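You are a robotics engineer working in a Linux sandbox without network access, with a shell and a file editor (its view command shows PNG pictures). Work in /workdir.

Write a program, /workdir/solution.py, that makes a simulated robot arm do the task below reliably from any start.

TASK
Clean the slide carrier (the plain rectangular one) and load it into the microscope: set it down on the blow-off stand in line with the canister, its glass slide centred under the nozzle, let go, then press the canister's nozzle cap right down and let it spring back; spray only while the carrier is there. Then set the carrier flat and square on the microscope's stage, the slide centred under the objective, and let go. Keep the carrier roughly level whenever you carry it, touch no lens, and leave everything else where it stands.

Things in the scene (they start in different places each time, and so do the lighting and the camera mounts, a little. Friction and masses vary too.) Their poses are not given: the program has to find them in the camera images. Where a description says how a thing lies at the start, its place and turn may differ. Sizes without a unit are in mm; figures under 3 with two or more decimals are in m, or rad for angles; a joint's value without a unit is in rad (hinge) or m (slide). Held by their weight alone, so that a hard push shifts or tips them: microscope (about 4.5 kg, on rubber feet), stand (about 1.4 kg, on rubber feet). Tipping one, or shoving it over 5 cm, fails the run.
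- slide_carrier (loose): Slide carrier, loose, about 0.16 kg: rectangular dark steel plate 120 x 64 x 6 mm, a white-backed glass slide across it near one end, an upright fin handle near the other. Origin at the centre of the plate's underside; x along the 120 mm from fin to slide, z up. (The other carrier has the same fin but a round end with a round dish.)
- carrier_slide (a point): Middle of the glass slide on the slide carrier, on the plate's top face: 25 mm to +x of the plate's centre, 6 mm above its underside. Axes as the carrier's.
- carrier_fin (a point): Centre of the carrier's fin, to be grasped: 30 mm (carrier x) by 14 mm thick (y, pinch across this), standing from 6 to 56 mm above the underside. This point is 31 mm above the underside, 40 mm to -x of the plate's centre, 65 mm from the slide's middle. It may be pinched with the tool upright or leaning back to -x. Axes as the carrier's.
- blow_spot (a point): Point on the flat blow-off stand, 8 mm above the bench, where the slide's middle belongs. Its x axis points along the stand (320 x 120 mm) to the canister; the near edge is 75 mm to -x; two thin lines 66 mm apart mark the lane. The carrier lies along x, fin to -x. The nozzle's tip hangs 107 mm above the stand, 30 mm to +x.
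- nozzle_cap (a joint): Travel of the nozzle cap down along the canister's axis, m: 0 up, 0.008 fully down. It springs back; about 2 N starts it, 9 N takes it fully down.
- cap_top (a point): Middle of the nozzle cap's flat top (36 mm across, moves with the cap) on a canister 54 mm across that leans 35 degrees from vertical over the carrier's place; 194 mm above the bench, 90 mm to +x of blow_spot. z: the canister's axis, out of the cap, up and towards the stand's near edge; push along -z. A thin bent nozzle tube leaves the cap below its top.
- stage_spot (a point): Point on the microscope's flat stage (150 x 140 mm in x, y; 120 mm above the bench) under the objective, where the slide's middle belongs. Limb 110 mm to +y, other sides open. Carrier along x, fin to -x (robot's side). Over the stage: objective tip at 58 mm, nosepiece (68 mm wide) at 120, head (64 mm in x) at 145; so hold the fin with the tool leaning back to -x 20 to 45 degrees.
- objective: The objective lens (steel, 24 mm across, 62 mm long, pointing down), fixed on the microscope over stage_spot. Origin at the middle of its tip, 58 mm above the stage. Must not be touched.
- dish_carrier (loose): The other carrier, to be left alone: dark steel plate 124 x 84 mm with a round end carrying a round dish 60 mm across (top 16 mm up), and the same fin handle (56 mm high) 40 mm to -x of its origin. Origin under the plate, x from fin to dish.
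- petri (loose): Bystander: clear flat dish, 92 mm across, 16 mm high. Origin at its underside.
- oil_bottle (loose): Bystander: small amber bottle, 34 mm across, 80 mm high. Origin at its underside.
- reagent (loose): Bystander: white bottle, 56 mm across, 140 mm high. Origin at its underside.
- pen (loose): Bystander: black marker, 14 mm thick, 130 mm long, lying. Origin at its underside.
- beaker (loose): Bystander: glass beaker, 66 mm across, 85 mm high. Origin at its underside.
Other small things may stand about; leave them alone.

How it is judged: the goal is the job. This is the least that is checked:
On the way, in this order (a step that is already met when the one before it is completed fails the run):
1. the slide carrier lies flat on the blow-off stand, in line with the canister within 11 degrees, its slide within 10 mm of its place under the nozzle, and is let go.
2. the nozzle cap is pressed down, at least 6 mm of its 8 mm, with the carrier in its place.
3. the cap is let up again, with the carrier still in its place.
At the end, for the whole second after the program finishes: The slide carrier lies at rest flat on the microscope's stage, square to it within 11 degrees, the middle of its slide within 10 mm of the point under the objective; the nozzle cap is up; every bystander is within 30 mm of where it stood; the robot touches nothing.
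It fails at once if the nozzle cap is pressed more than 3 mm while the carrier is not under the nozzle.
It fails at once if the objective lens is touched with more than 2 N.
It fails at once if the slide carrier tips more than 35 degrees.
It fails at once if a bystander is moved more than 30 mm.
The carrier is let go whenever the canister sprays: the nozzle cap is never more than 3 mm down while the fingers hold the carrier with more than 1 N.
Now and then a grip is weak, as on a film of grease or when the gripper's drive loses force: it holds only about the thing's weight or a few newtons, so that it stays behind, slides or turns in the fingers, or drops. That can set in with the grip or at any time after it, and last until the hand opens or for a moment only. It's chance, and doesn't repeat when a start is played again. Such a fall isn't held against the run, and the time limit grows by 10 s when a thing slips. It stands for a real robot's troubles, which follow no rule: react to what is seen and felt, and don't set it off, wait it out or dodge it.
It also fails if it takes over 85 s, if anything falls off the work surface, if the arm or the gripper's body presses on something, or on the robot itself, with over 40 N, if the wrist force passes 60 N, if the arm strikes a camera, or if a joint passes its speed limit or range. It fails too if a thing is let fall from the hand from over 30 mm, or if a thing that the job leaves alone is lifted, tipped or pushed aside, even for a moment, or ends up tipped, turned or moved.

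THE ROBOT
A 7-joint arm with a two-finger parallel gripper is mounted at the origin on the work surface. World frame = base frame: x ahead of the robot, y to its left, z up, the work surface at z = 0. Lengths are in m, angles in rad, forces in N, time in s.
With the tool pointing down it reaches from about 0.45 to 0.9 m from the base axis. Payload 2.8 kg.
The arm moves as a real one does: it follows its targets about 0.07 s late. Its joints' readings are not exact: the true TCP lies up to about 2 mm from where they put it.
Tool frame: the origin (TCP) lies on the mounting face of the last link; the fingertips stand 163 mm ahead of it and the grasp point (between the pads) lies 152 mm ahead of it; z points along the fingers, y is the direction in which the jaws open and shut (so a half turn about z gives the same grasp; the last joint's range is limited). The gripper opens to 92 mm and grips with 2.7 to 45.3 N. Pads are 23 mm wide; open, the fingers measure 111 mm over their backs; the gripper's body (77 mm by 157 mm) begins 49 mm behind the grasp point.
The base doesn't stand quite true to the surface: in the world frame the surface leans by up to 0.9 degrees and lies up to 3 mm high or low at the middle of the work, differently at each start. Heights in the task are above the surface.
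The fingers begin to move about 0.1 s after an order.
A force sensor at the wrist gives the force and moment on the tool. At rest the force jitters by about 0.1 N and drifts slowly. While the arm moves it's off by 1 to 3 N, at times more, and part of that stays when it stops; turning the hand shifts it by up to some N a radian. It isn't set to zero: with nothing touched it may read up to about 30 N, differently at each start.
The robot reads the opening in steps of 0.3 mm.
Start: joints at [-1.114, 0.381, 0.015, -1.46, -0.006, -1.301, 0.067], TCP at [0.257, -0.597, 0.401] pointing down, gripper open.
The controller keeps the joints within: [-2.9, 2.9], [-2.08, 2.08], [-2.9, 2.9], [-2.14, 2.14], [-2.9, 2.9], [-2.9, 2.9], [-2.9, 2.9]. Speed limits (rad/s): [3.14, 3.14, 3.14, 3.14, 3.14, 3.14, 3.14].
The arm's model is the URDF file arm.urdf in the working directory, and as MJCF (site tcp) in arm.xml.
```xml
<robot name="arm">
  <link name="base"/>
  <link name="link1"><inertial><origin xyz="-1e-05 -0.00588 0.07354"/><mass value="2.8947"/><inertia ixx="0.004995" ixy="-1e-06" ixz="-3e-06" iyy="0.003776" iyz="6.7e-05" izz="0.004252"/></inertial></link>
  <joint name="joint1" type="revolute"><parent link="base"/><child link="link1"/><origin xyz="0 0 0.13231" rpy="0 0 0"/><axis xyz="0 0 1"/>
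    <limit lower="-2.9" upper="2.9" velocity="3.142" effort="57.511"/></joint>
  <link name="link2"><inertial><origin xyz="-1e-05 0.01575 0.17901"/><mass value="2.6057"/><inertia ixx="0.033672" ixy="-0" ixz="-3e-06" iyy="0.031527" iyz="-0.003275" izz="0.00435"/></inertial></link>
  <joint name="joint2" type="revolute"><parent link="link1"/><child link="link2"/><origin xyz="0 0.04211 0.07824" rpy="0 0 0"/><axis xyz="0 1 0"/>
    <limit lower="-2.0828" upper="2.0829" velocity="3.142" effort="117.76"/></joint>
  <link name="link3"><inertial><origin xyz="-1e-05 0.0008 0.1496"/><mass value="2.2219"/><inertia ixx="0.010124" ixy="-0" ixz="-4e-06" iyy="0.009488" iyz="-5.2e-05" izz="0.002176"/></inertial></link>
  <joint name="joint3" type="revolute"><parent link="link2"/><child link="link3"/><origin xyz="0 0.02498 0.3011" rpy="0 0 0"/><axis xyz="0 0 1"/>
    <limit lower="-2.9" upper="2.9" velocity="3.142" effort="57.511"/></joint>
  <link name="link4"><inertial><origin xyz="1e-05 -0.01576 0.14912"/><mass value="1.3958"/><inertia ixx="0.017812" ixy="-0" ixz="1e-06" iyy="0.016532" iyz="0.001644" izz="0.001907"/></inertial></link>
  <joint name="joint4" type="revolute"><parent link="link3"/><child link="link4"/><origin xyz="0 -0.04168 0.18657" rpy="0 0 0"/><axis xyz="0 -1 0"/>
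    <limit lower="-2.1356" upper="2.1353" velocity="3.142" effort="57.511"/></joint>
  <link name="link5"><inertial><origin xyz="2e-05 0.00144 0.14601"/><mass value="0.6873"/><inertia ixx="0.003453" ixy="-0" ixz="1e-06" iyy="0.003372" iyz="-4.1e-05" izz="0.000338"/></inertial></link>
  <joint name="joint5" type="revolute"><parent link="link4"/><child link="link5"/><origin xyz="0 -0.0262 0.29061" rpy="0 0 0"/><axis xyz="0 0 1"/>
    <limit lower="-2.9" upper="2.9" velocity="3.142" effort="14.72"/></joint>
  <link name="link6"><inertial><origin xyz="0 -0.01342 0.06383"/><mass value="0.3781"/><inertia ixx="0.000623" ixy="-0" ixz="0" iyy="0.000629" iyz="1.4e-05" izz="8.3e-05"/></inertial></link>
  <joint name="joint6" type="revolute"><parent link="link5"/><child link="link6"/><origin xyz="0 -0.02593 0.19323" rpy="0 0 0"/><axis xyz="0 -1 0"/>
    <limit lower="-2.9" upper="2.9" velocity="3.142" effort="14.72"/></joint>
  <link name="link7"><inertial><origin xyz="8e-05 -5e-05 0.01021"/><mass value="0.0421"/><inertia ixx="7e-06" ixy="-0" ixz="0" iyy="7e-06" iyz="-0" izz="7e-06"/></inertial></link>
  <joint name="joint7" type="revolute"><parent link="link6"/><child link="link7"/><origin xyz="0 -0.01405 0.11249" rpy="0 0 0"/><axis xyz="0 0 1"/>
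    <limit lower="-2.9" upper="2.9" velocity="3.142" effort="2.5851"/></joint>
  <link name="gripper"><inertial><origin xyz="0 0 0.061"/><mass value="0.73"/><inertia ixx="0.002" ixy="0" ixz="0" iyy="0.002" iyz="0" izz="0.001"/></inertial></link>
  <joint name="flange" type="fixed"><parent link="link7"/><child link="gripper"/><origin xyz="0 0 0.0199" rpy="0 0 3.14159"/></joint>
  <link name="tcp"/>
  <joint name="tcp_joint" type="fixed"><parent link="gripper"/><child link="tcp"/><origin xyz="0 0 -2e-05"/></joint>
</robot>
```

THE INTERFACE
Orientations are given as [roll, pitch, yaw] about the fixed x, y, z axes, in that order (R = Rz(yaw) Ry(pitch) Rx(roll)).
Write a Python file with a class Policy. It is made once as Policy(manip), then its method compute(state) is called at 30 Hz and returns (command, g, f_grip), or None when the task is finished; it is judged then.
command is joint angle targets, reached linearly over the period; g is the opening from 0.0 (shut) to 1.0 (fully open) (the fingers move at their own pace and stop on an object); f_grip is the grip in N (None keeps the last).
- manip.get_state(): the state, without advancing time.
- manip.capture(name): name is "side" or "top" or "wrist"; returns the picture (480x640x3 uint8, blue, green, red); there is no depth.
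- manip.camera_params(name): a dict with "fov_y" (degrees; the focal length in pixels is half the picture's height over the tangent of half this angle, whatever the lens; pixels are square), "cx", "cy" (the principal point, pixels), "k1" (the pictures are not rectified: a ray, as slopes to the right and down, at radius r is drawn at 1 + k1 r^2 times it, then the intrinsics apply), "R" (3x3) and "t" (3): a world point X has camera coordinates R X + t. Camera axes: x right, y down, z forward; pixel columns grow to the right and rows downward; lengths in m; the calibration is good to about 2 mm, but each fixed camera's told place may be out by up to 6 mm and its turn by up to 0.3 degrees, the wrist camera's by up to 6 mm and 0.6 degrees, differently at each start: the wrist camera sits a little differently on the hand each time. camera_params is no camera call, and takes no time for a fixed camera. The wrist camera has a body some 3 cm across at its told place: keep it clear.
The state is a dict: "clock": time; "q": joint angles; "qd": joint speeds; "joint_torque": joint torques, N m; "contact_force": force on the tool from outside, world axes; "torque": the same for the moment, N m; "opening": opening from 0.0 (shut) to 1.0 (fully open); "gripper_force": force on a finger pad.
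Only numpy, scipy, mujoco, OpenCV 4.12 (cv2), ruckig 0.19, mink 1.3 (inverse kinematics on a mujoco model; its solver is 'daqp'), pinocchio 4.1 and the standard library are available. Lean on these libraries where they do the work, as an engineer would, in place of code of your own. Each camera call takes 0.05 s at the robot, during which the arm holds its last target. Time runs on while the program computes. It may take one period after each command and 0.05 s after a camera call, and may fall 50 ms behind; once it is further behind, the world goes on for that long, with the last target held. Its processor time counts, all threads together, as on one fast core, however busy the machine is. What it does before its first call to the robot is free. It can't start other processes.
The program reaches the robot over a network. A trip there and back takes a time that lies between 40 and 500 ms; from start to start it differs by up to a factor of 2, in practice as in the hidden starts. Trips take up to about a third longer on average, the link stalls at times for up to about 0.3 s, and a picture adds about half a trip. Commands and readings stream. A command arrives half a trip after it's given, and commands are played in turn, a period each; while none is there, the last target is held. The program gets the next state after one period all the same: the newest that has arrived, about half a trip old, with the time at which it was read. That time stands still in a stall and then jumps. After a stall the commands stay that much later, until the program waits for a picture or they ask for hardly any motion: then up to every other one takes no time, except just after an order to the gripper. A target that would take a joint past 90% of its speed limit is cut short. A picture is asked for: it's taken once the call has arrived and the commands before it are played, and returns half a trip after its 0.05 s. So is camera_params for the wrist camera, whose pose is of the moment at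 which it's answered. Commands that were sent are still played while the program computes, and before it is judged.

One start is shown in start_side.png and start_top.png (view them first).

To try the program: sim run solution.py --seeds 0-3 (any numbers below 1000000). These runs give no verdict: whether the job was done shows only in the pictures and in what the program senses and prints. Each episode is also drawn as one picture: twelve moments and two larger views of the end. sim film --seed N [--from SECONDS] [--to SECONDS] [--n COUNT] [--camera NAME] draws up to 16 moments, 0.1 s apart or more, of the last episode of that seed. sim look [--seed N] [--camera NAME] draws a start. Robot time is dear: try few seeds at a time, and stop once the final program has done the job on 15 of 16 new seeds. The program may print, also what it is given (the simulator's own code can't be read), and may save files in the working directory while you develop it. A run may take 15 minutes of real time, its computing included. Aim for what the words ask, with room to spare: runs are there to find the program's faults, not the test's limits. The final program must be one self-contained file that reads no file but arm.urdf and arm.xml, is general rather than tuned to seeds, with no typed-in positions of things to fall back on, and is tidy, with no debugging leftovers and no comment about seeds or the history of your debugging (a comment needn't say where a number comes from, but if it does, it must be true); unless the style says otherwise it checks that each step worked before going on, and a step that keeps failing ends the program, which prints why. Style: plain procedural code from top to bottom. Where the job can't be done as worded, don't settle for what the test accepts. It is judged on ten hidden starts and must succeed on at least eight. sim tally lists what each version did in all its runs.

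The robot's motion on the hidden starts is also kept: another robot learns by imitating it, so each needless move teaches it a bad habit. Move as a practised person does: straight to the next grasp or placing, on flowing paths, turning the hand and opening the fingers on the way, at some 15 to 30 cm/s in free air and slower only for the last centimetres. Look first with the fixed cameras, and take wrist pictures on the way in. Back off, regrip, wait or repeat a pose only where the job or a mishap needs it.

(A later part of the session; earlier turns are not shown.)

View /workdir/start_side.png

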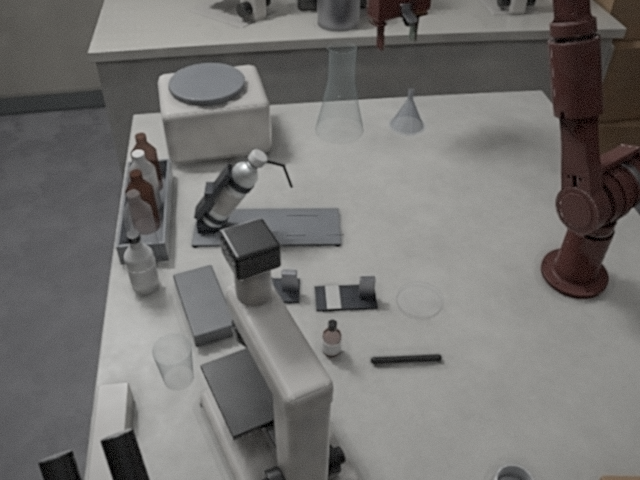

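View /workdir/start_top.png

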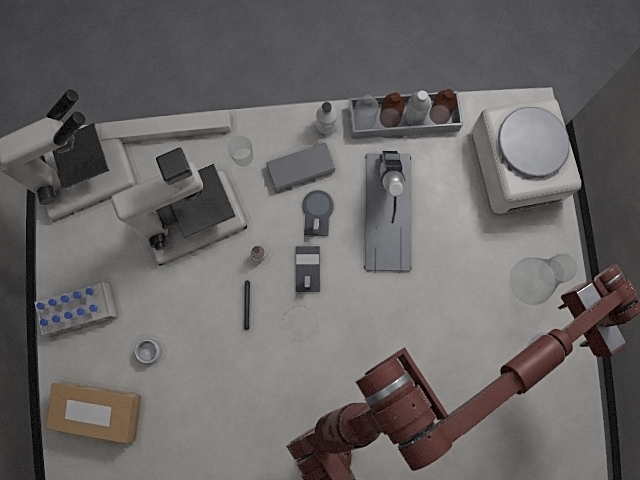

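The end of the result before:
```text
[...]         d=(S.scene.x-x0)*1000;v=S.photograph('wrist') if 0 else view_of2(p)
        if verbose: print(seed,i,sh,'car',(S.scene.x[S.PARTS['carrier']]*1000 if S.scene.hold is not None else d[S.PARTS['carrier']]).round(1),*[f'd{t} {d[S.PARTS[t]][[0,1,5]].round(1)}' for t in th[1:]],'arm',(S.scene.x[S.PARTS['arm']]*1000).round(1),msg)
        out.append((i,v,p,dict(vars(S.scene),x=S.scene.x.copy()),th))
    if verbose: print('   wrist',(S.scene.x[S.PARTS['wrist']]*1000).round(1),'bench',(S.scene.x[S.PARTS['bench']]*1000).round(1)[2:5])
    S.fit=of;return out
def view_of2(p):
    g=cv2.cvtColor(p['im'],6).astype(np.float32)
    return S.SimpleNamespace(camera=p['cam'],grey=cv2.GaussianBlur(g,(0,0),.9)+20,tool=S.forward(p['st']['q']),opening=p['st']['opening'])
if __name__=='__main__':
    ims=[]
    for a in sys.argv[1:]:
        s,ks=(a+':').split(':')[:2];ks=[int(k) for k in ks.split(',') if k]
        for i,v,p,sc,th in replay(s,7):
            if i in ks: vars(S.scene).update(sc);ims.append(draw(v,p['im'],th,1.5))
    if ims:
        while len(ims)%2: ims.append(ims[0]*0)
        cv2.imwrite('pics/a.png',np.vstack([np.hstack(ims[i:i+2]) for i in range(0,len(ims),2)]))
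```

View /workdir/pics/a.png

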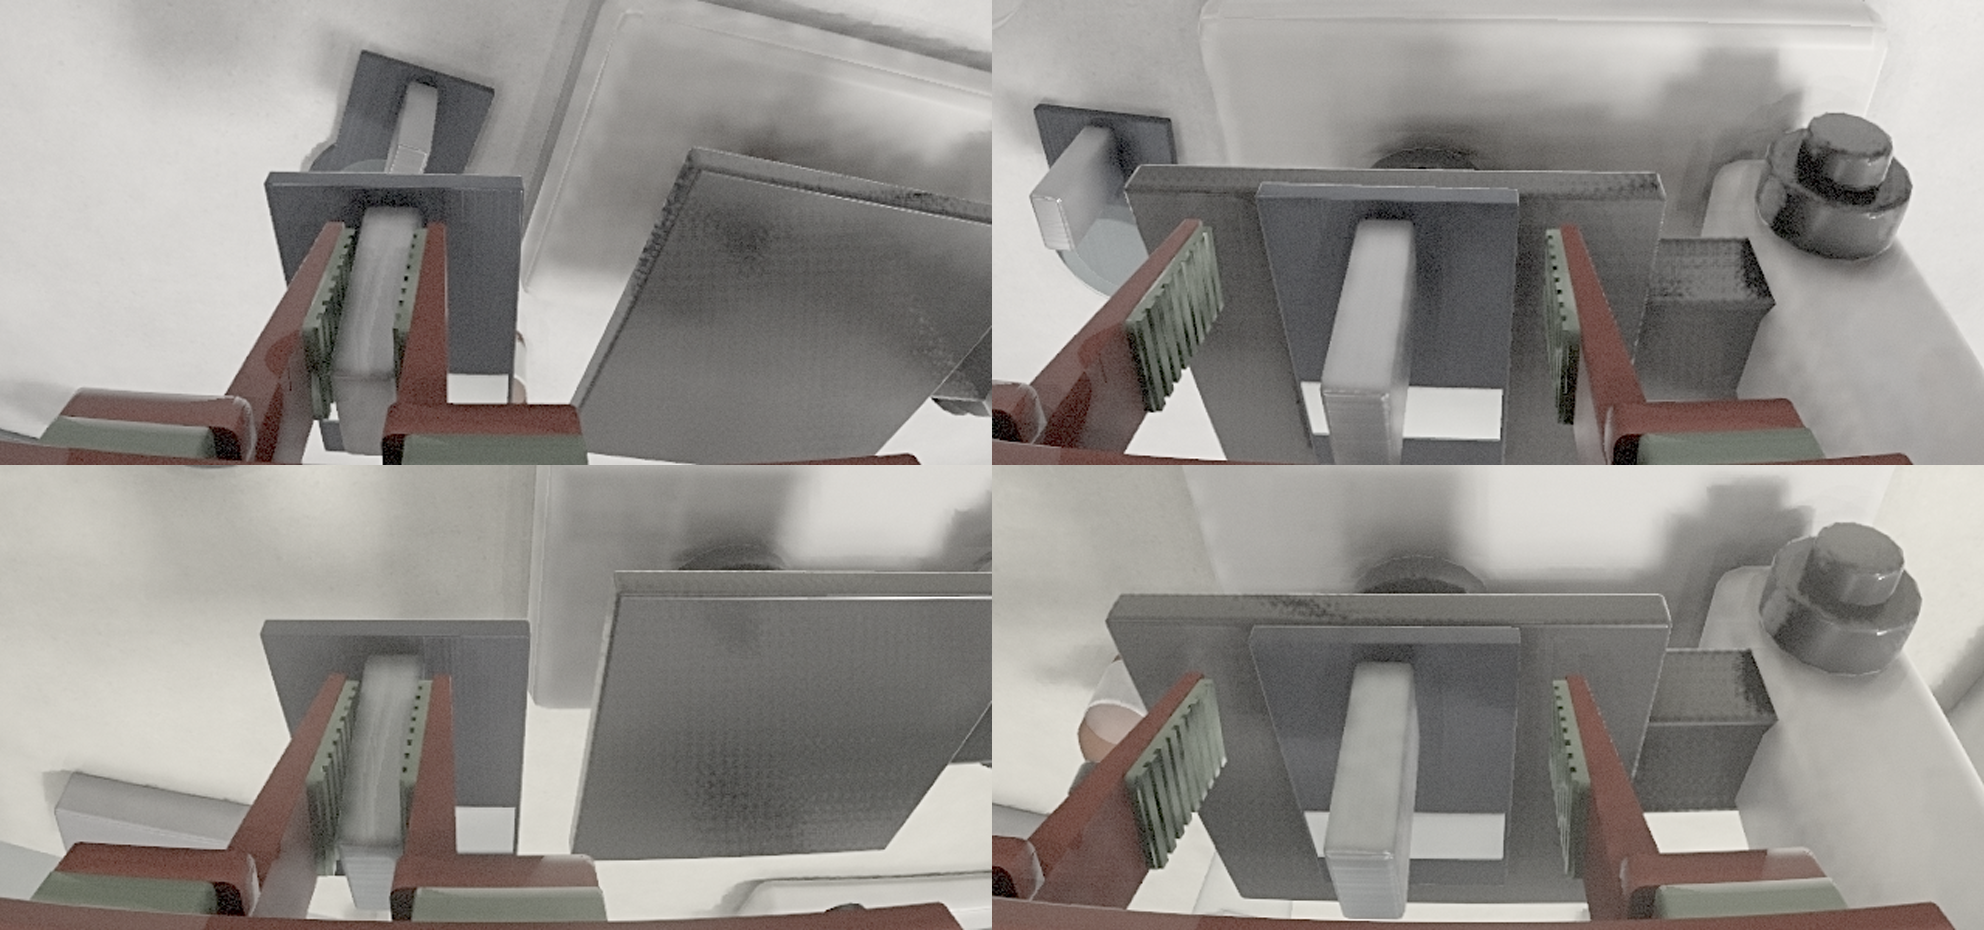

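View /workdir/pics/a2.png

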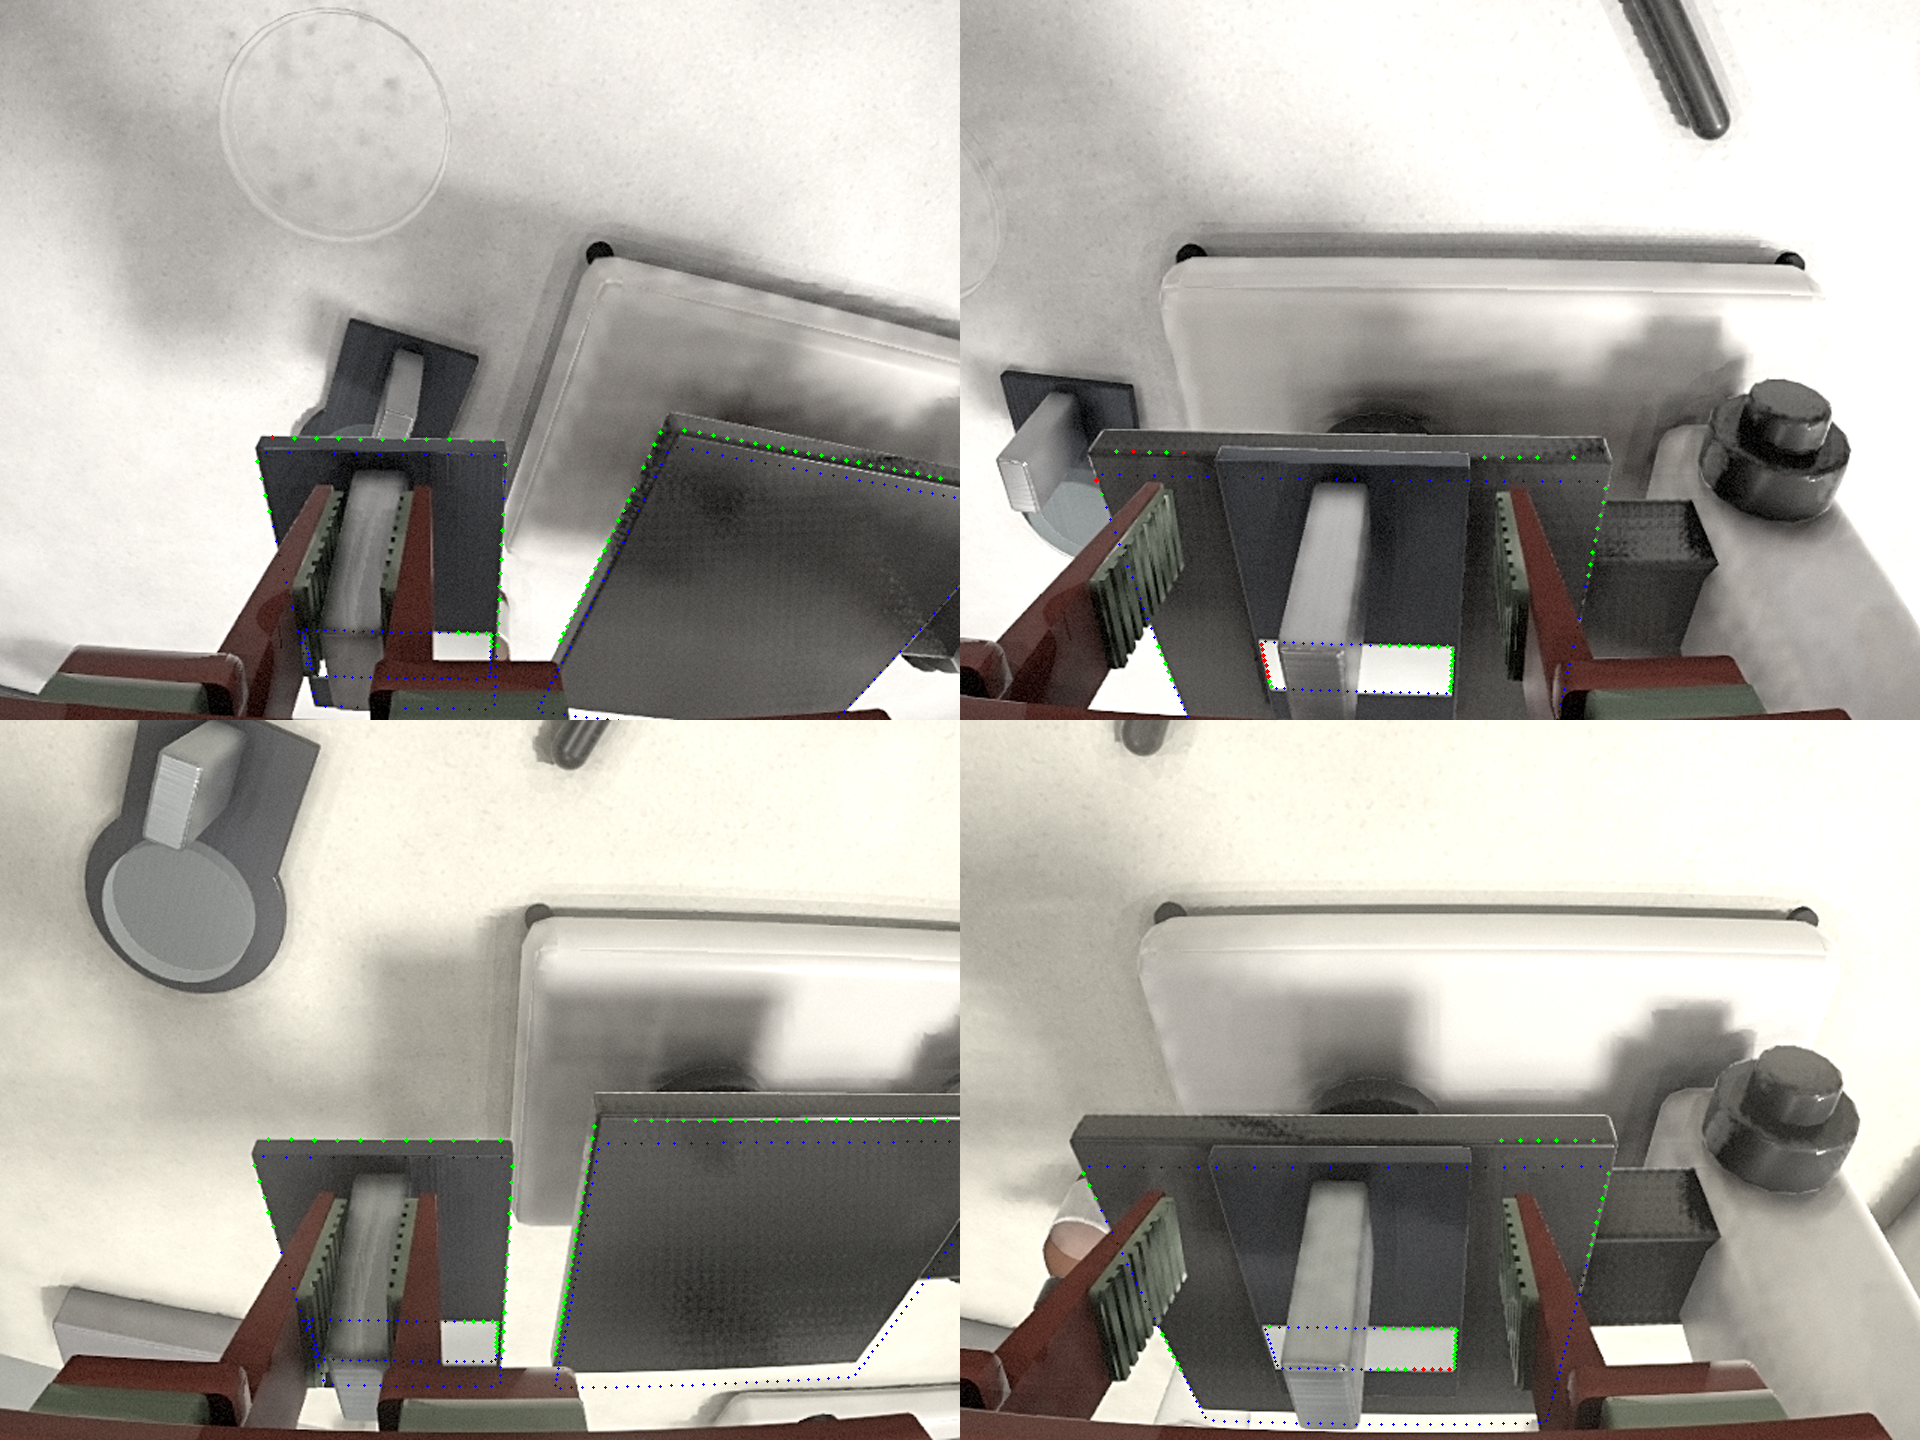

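```bash
cd /workdir && cat > /tmp/d.py <<'EOF'
import sys;sys.path.insert(0,'/workdir');sys.path.insert(0,'/workdir/dev')
from show import *
ims=[]
for s in sys.argv[1:]:
    L=pickle.load(open(f'/workdir/data/r{s}.pkl','rb'))
    p=L['pics'][5];v=view_of(p,'before');ims.append(draw(v,p['im'],['carrier','scope'],1.5))
    print(np.sqrt(np.diag(S.scene.cov))[S.PARTS['scope']]*1000,np.sqrt(np.diag(S.scene.cov))[S.PARTS['wrist']]*1000)
    p=L['pics'][1];v=view_of(p);im=draw(v,p['im'],['scope'],6)
    c=(S.project(v,S.apply(S.world_to_camera(v,S.scene.x),S.where('scope')[:3,3]))*6).astype(int)
    ims.append(cv2.getRectSubPix(im,(960,720),(float(c[0]),float(c[1]-50))))
cv2.imwrite('/workdir/pics/a.png',np.vstack([np.hstack(ims[i:i+2]) for i in range(0,len(ims),2)]))
EOF
python /tmp/d.py 2 9; grep -n "def draw" -A16 dev/t1.py
```

View /workdir/pics/a.png

```text
[ 3.4036  3.152   0.2     0.9964  0.9965 28.8951] [0.572  0.482  0.3884 3.5364 3.3229 2.4464]
[ 3.4875  3.1654  0.2     0.9964  0.9981 31.6066] [0.59   0.4653 0.3922 3.4047 3.4242 2.4122]
9:def draw(view,im,things,k=3,reach=2):
10-    o=cv2.resize(np.clip(im*1.3,0,255).astype(np.uint8),None,fx=k,fy=k,interpolation=cv2.INTER_CUBIC)
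11-    for t in things:
12-        p,n,f,_=S.match_edges(view,t,S.scene.x,reach)
13-        T=S.world_to_camera(view,S.scene.x)@S.where(t,None,view)
14-        for a in S.project(view,S.apply(T,S.edges_of(t,view)[:,:3])): cv2.circle(o,tuple(np.rint((a+.5)*k-.5).astype(int).tolist()),1,(255,0,0),-1)
15-        for a,b in zip(S.project(view,S.apply(T,p)),f):
16-            cv2.circle(o,tuple(np.rint((a+.5)*k-.5).astype(int).tolist()),2,(0,255,0) if np.linalg.norm(a-b)<1 else (0,0,255),-1)
17-    return o
18-if __name__=='__main__':
19-    os_,of=S.search,S.fit;log=[]
20-    S.search=lambda *a:(r:=os_(*a),log.append(round(r[0],2)))[0]
21-    S.fit=lambda *a:(r:=of(*a),log.extend(np.round(list(r.values()),2).tolist()))[0]
22-    W=[];ims=[]
23-    for i in range(24):
24-        d=load(i);S.robot.link=L(d);log.clear();t=time.process_time();S.start_scene()
25-        try: S.calibrate_wrist()
```

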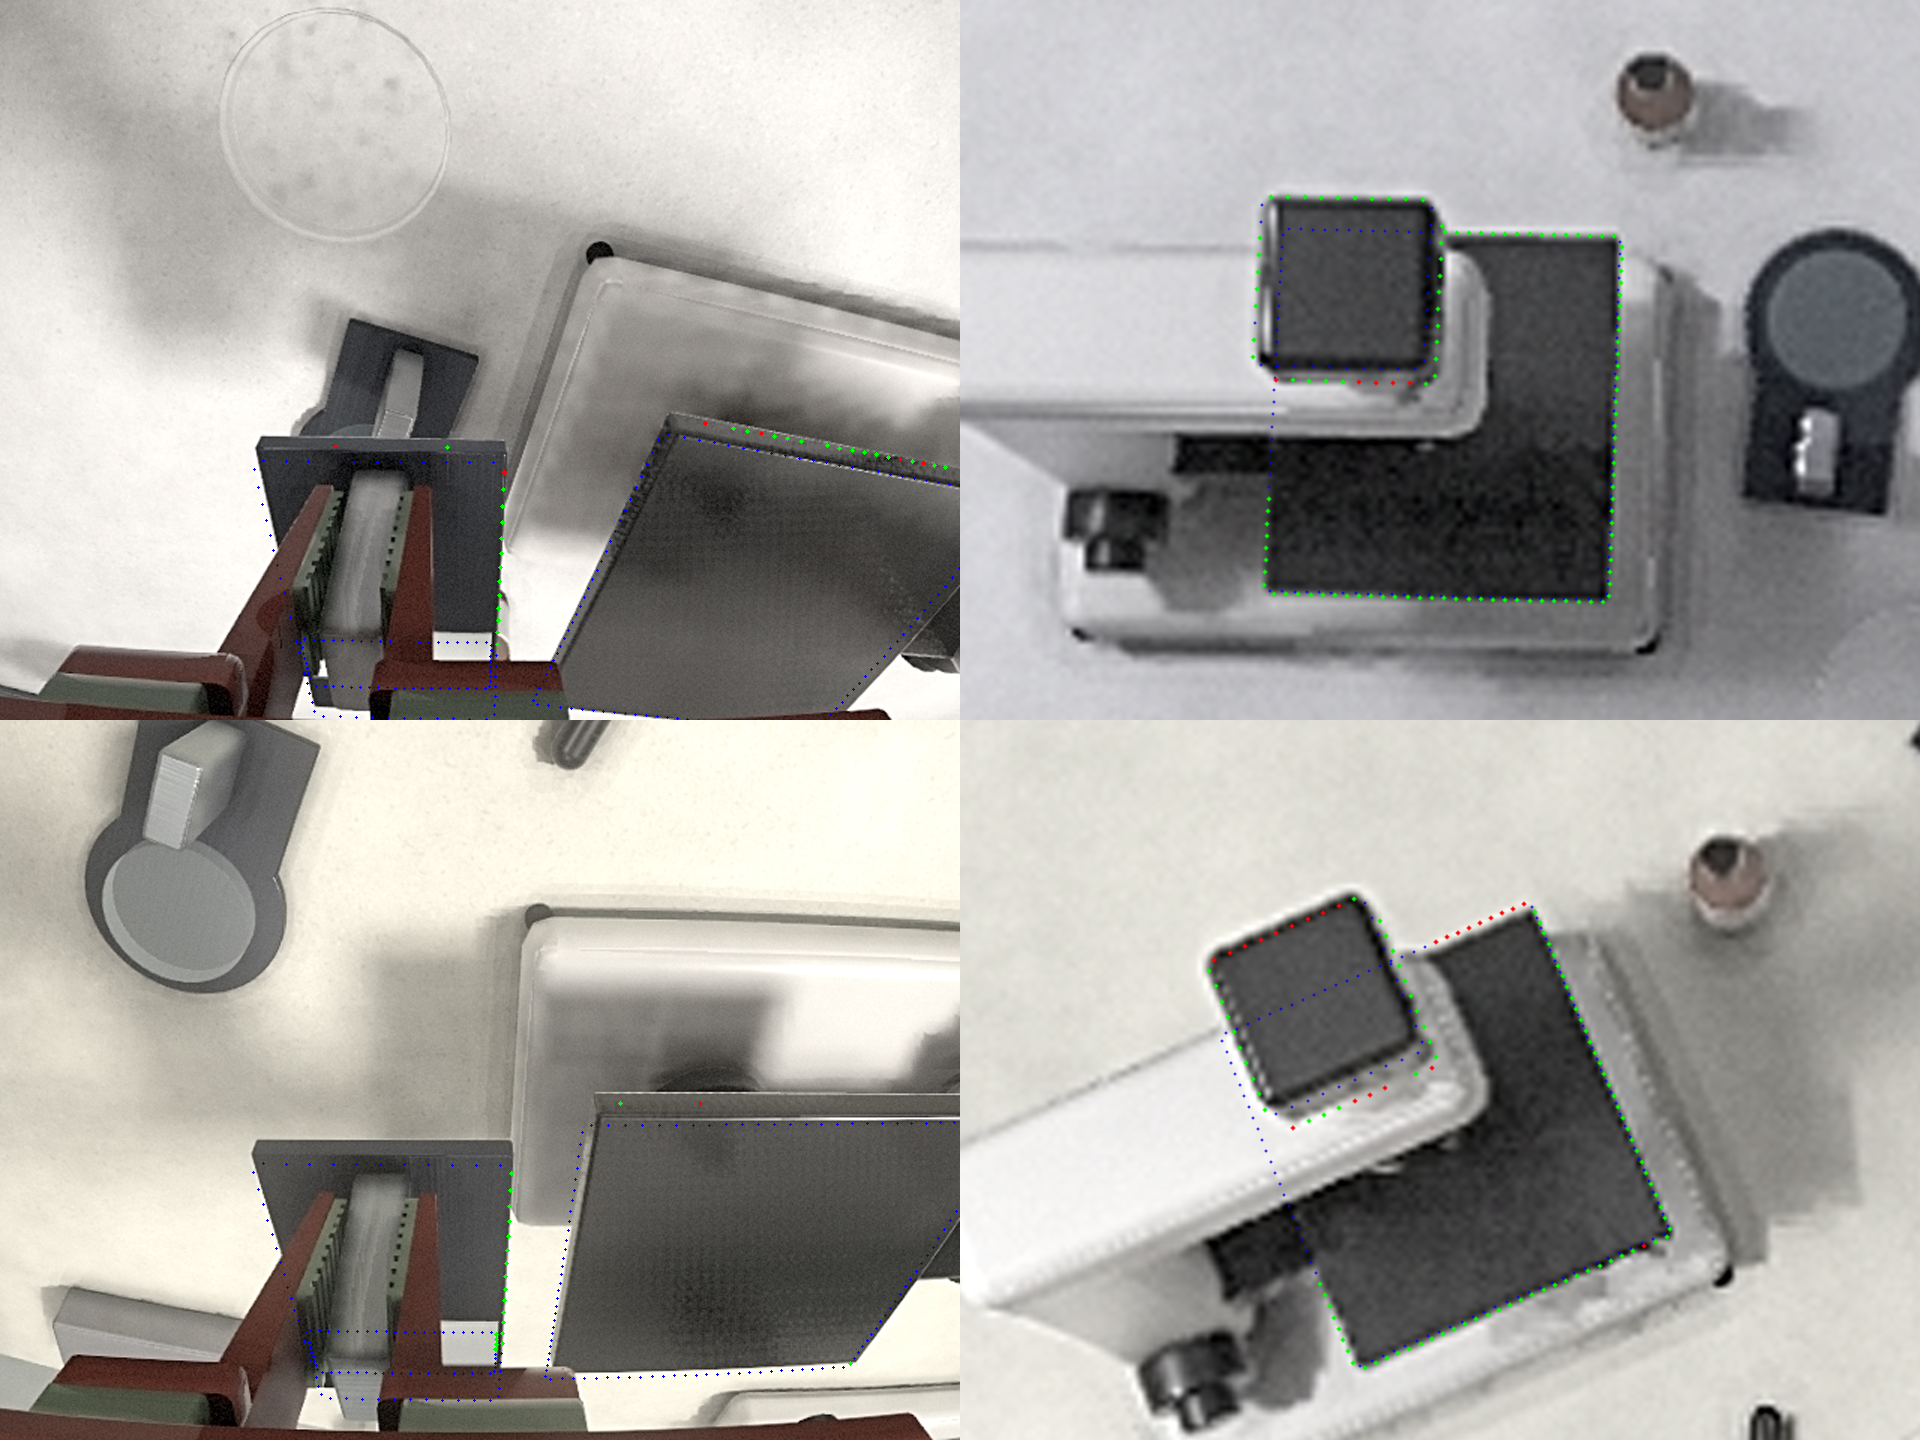

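```bash
cd /workdir && cat > /tmp/e.py <<'EOF'
from ed import Ed
with Ed() as e:
    e.cut('def match_edges(view, thing, x, reach):','def fit(view, things','''def rises(view, pixels, normals, offsets):
    """How fast the picture brightens outwards, at each offset along each normal, and its brightness there."""
    tangents = np.c_[normals[:, 1], -normals[:, 0]]
    probes = (pixels[:, None, None] + np.r_[offsets[:2] - 1, offsets, offsets[-2:] + 1][:, None, None]
              * normals[:, None, None] + np.array([-1.5, 0, 1.5])[:, None] * tangents[:, None, None])
    profile = map_coordinates(view.grey, [probes[..., 1], probes[..., 0]], order=1, mode="nearest").mean(2)
    return (profile[:, 4:] - profile[:, :-4]) / 2, profile.mean(1)


def match_edges(view, thing, x, reach):
    """Model points, edge normals and the pixels within reach where the picture shows those edges.
    A wall's shiny rim can outshine its foot, so an edge that has a rim where it should is preferred."""
    rows, T, to_camera = edges_of(thing, view), where(thing, x, view), world_to_camera(view, x)
    eye = np.linalg.inv(to_camera)[:3, 3]
    points, along = rows[:, :3].copy(), rows[:, 3:6]
    wall_shows = np.cross(along, apply(np.linalg.inv(T), eye) - points)[:, 2] < 0
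    points[:, 2] -= rows[:, 6] * wall_shows
    pixels, rims, further = (project(view, apply(to_camera @ T, p)) for p in (points, rows[:, :3], points + 1e-4 * along))
    normals = (further - pixels)[:, ::-1] * [-1, 1] / np.linalg.norm(further - pixels, axis=1, keepdims=True)
    seen = np.all((pixels > 6) & (pixels < np.array(view.grey.shape[::-1]) - 7), 1)
    if thing != "fingers":
        seen &= ~hidden(view, thing, x, eye, apply(T, points))
    offsets = np.arange(-reach, reach + 0.1, 0.5)
    rise, brightness = rises(view, pixels, normals, offsets)
    rim = maximum_filter1d(np.abs(rises(view, rims, normals, offsets)[0]), 7)
    rim *= np.sum((pixels - rims) * normals, 1, keepdims=True) > 5
    peak = np.where(rise == maximum_filter1d(rise, 3), rise + np.minimum(rim, 2 * rise), 0).argmax(1)
    inner = np.clip(peak, 1, len(offsets) - 2)
    before, top, after = (rise[np.arange(len(rise)), inner + k] for k in (-1, 0, 1))
    shift = offsets[inner] + 0.25 * (before - after) / np.minimum(before - 2 * top + after, -1e-6)
    good = seen & (peak == inner) & (top > 0.025 * brightness)
    return points[good], normals[good], (pixels + shift[:, None] * normals)[good], seen.sum()


''')
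    e.rep("map_coordinates, minimum_filter1d","map_coordinates, maximum_filter1d, minimum_filter1d")
    e.rep("0.005, side=0.010)","0.005, side=0.012)")
EOF
PYTHONPATH=dev python /tmp/e.py; python dev/replay.py 2:5,6 9:5,6 3:5,6 4 | cut -c1-220
```

View /workdir/pics/a.png

```text
2 2 [{'carrier': 0.99}] car [-5.6 -1.1 -0.  -0.  -0.  -2.6] arm [ 0.1 -0.  -0.2  0.   0.1 -0. ] 
2 3 [{'carrier': 0.99, 'stand': 0.88}] car [-0.2 -0.1 -0.2 -0.5  2.  -1.4] dstand [  1.5  -6.  -13. ] arm [-0.1 -0.2 -0.1  0.1 -0.1 -0.1] 
2 4 [{'carrier': 1.0, 'stand': 0.55}] car [ 0.3 -2.2  0.3 -0.1 -1.3 -0.8] dstand [-0.3 -0.1 -0.5] arm [ 0.  -0.1 -0.4  0.1  0.2 -0. ] [ 0.9 -0.1  0.4]
2 5 [{'carrier': 0.94, 'scope': 0.96}] car [-0.3  0.2 -2.6  0.9 10.7 -2.6] dscope [-0.2  4.1 -3.9] arm [ 0.1 -0.2  0.1  0.1  0.   0. ] 
2 6 [{'carrier': 0.68, 'scope': 1.0}] car [ 1.9  0.9  0.   0.2 -0.1 -1.6] dscope [-0.5 -1.1 -3.4] arm [-0.6  0.6 -0.5 -0.2 -0.3 -0.3] [5.4 0.2 0. ]
   wrist [0.7 3.9 4.7 0.4 2.3 4.3] bench [-1.7  7.4 -2.3]
9 2 [{'carrier': 1.0}] car [-3.9 -3.  -0.   0.   0.  -4.4] arm [ 0.  -0.1 -0.2  0.1  0.  -0. ] 
9 3 [{'carrier': 0.96, 'stand': 0.88}] car [ 0.7 -0.3 -0.7 -1.2  6.6 -5. ] dstand [ 2.1 -2.9 -9.7] arm [-0.1 -0.1  0.3  0.1 -0.2 -0.1] 
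9 4 [{'carrier': 1.0, 'stand': 0.62}] car [-0.3 -0.5  0.2  0.2 -1.1  2.1] dstand [-0.  -0.3 -3.2] arm [ 0.2 -0.2  0.   0.2  0.2 -0.3] [0.2 0.6 0.3]
9 5 [{'carrier': 1.0, 'scope': 0.9}] car [-0.4  0.2 -1.5  0.6 28.3  1.5] dscope [-1.7  5.5 -9.6] arm [-0.1 -0.3 -0.3  0.1 -0.2  0.1] 
9 6 [{'carrier': 0.58, 'scope': 1.0}, {'carrier': 0.58, 'scope': 1.0}] car [0. 0. 0. 0. 0. 0.] dscope [0. 0. 0.] arm [0. 0. 0. 0. 0. 0.] the carrier does not lie where it should
   wrist [ 2.5  0.9  1.2  6.   0.3 -0.2] bench [ -1.2 -10.    9. ]
3 2 [{'carrier': 1.0}] car [ 3.1  4.1 -0.   0.  -0.  13.9] arm [-0.   0.1 -0.1 -0.1 -0.1  0. ] 
3 3 [{'carrier': 0.99, 'stand': 0.51}] car [ -1.   -0.1  -1.3  -0.4 -11.9  -0.5] dstand [ 3.5 -5.4 -8.1] arm [-0.2 -0.2 -0.2  0.1 -0.1 -0.1] 
3 4 [{'carrier': 1.0, 'stand': 0.57}] car [-0.3  0.2  0.  -0.1  0.2  0.4] dstand [ 0.2 -0.4  0.1] arm [-0.3 -0.2 -0.2  0.1 -0.2 -0. ] [0.4 0.9 0. ]
3 5 [{'carrier': 0.99, 'scope': 0.83}] car [ 0.1 -0.2 -0.  -0.2 -8.9  0.4] dscope [  0.6   3.6 -23.1] arm [-0.2  0.2  0.2 -0.1 -0.2 -0. ] 
3 6 [{'carrier': 0.9, 'scope': 1.0}] car [ 3.2 -0.3  0.  -0.1 -0.4 -3.6] dscope [-1.2 -0.2 -1.4] arm [ 1.   0.2  0.3  0.   0.6 -0.2] [ 4.2 -0.3  0. ]
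   wrist [ 1.   0.3  0.4  2.3 -4.5 -2.3] bench [ -1.3   4.3 -11.2]
4 2 [{'carrier': 1.0}] car [ 6.9  1.6  0.   0.  -0.  -2.8] arm [-0.1  0.   0.3 -0.  -0.1 -0. ] 
4 3 [{'carrier': 1.0, 'stand': 0.89}] car [-0.6 -0.4  1.6 -1.1 11.8  0.2] dstand [  5.8  -4.4 -15.8] arm [-0.2 -0.1  0.1  0.1 -0.3 -0.1] 
4 4 [{'carrier': 1.0, 'stand': 0.86}] car [-0.8 -0.8  0.3  0.2 -1.7 -0.1] dstand [ 0.2 -0.7 -1.4] arm [-0.2 -0.6  0.2  0.4 -0.1 -0.3] [-6.6  1.4  0.4]
4 5 [{'carrier': 1.0, 'scope': 1.0}] car [ 0.3 -0.3  0.6 -0.9  3.2 -0.8] dscope [ -3.2   3.5 -11.5] arm [ 0.   0.2  0.2 -0.2 -0.  -0. ] 
4 6 [{'carrier': 1.0, 'scope': 1.0}] car [ 2.6  0.5  0.3  0.3 -2.   4.5] dscope [-1.4 -0.4  2.6] arm [ 0.9 -0.4  0.5  0.2  0.5  0.1] [3.3 0.4 0.4]
   wrist [ 0.4 -2.9  7.6 -0.3 -3.6 -7. ] bench [ 3.7 -3.2  3.3]
```

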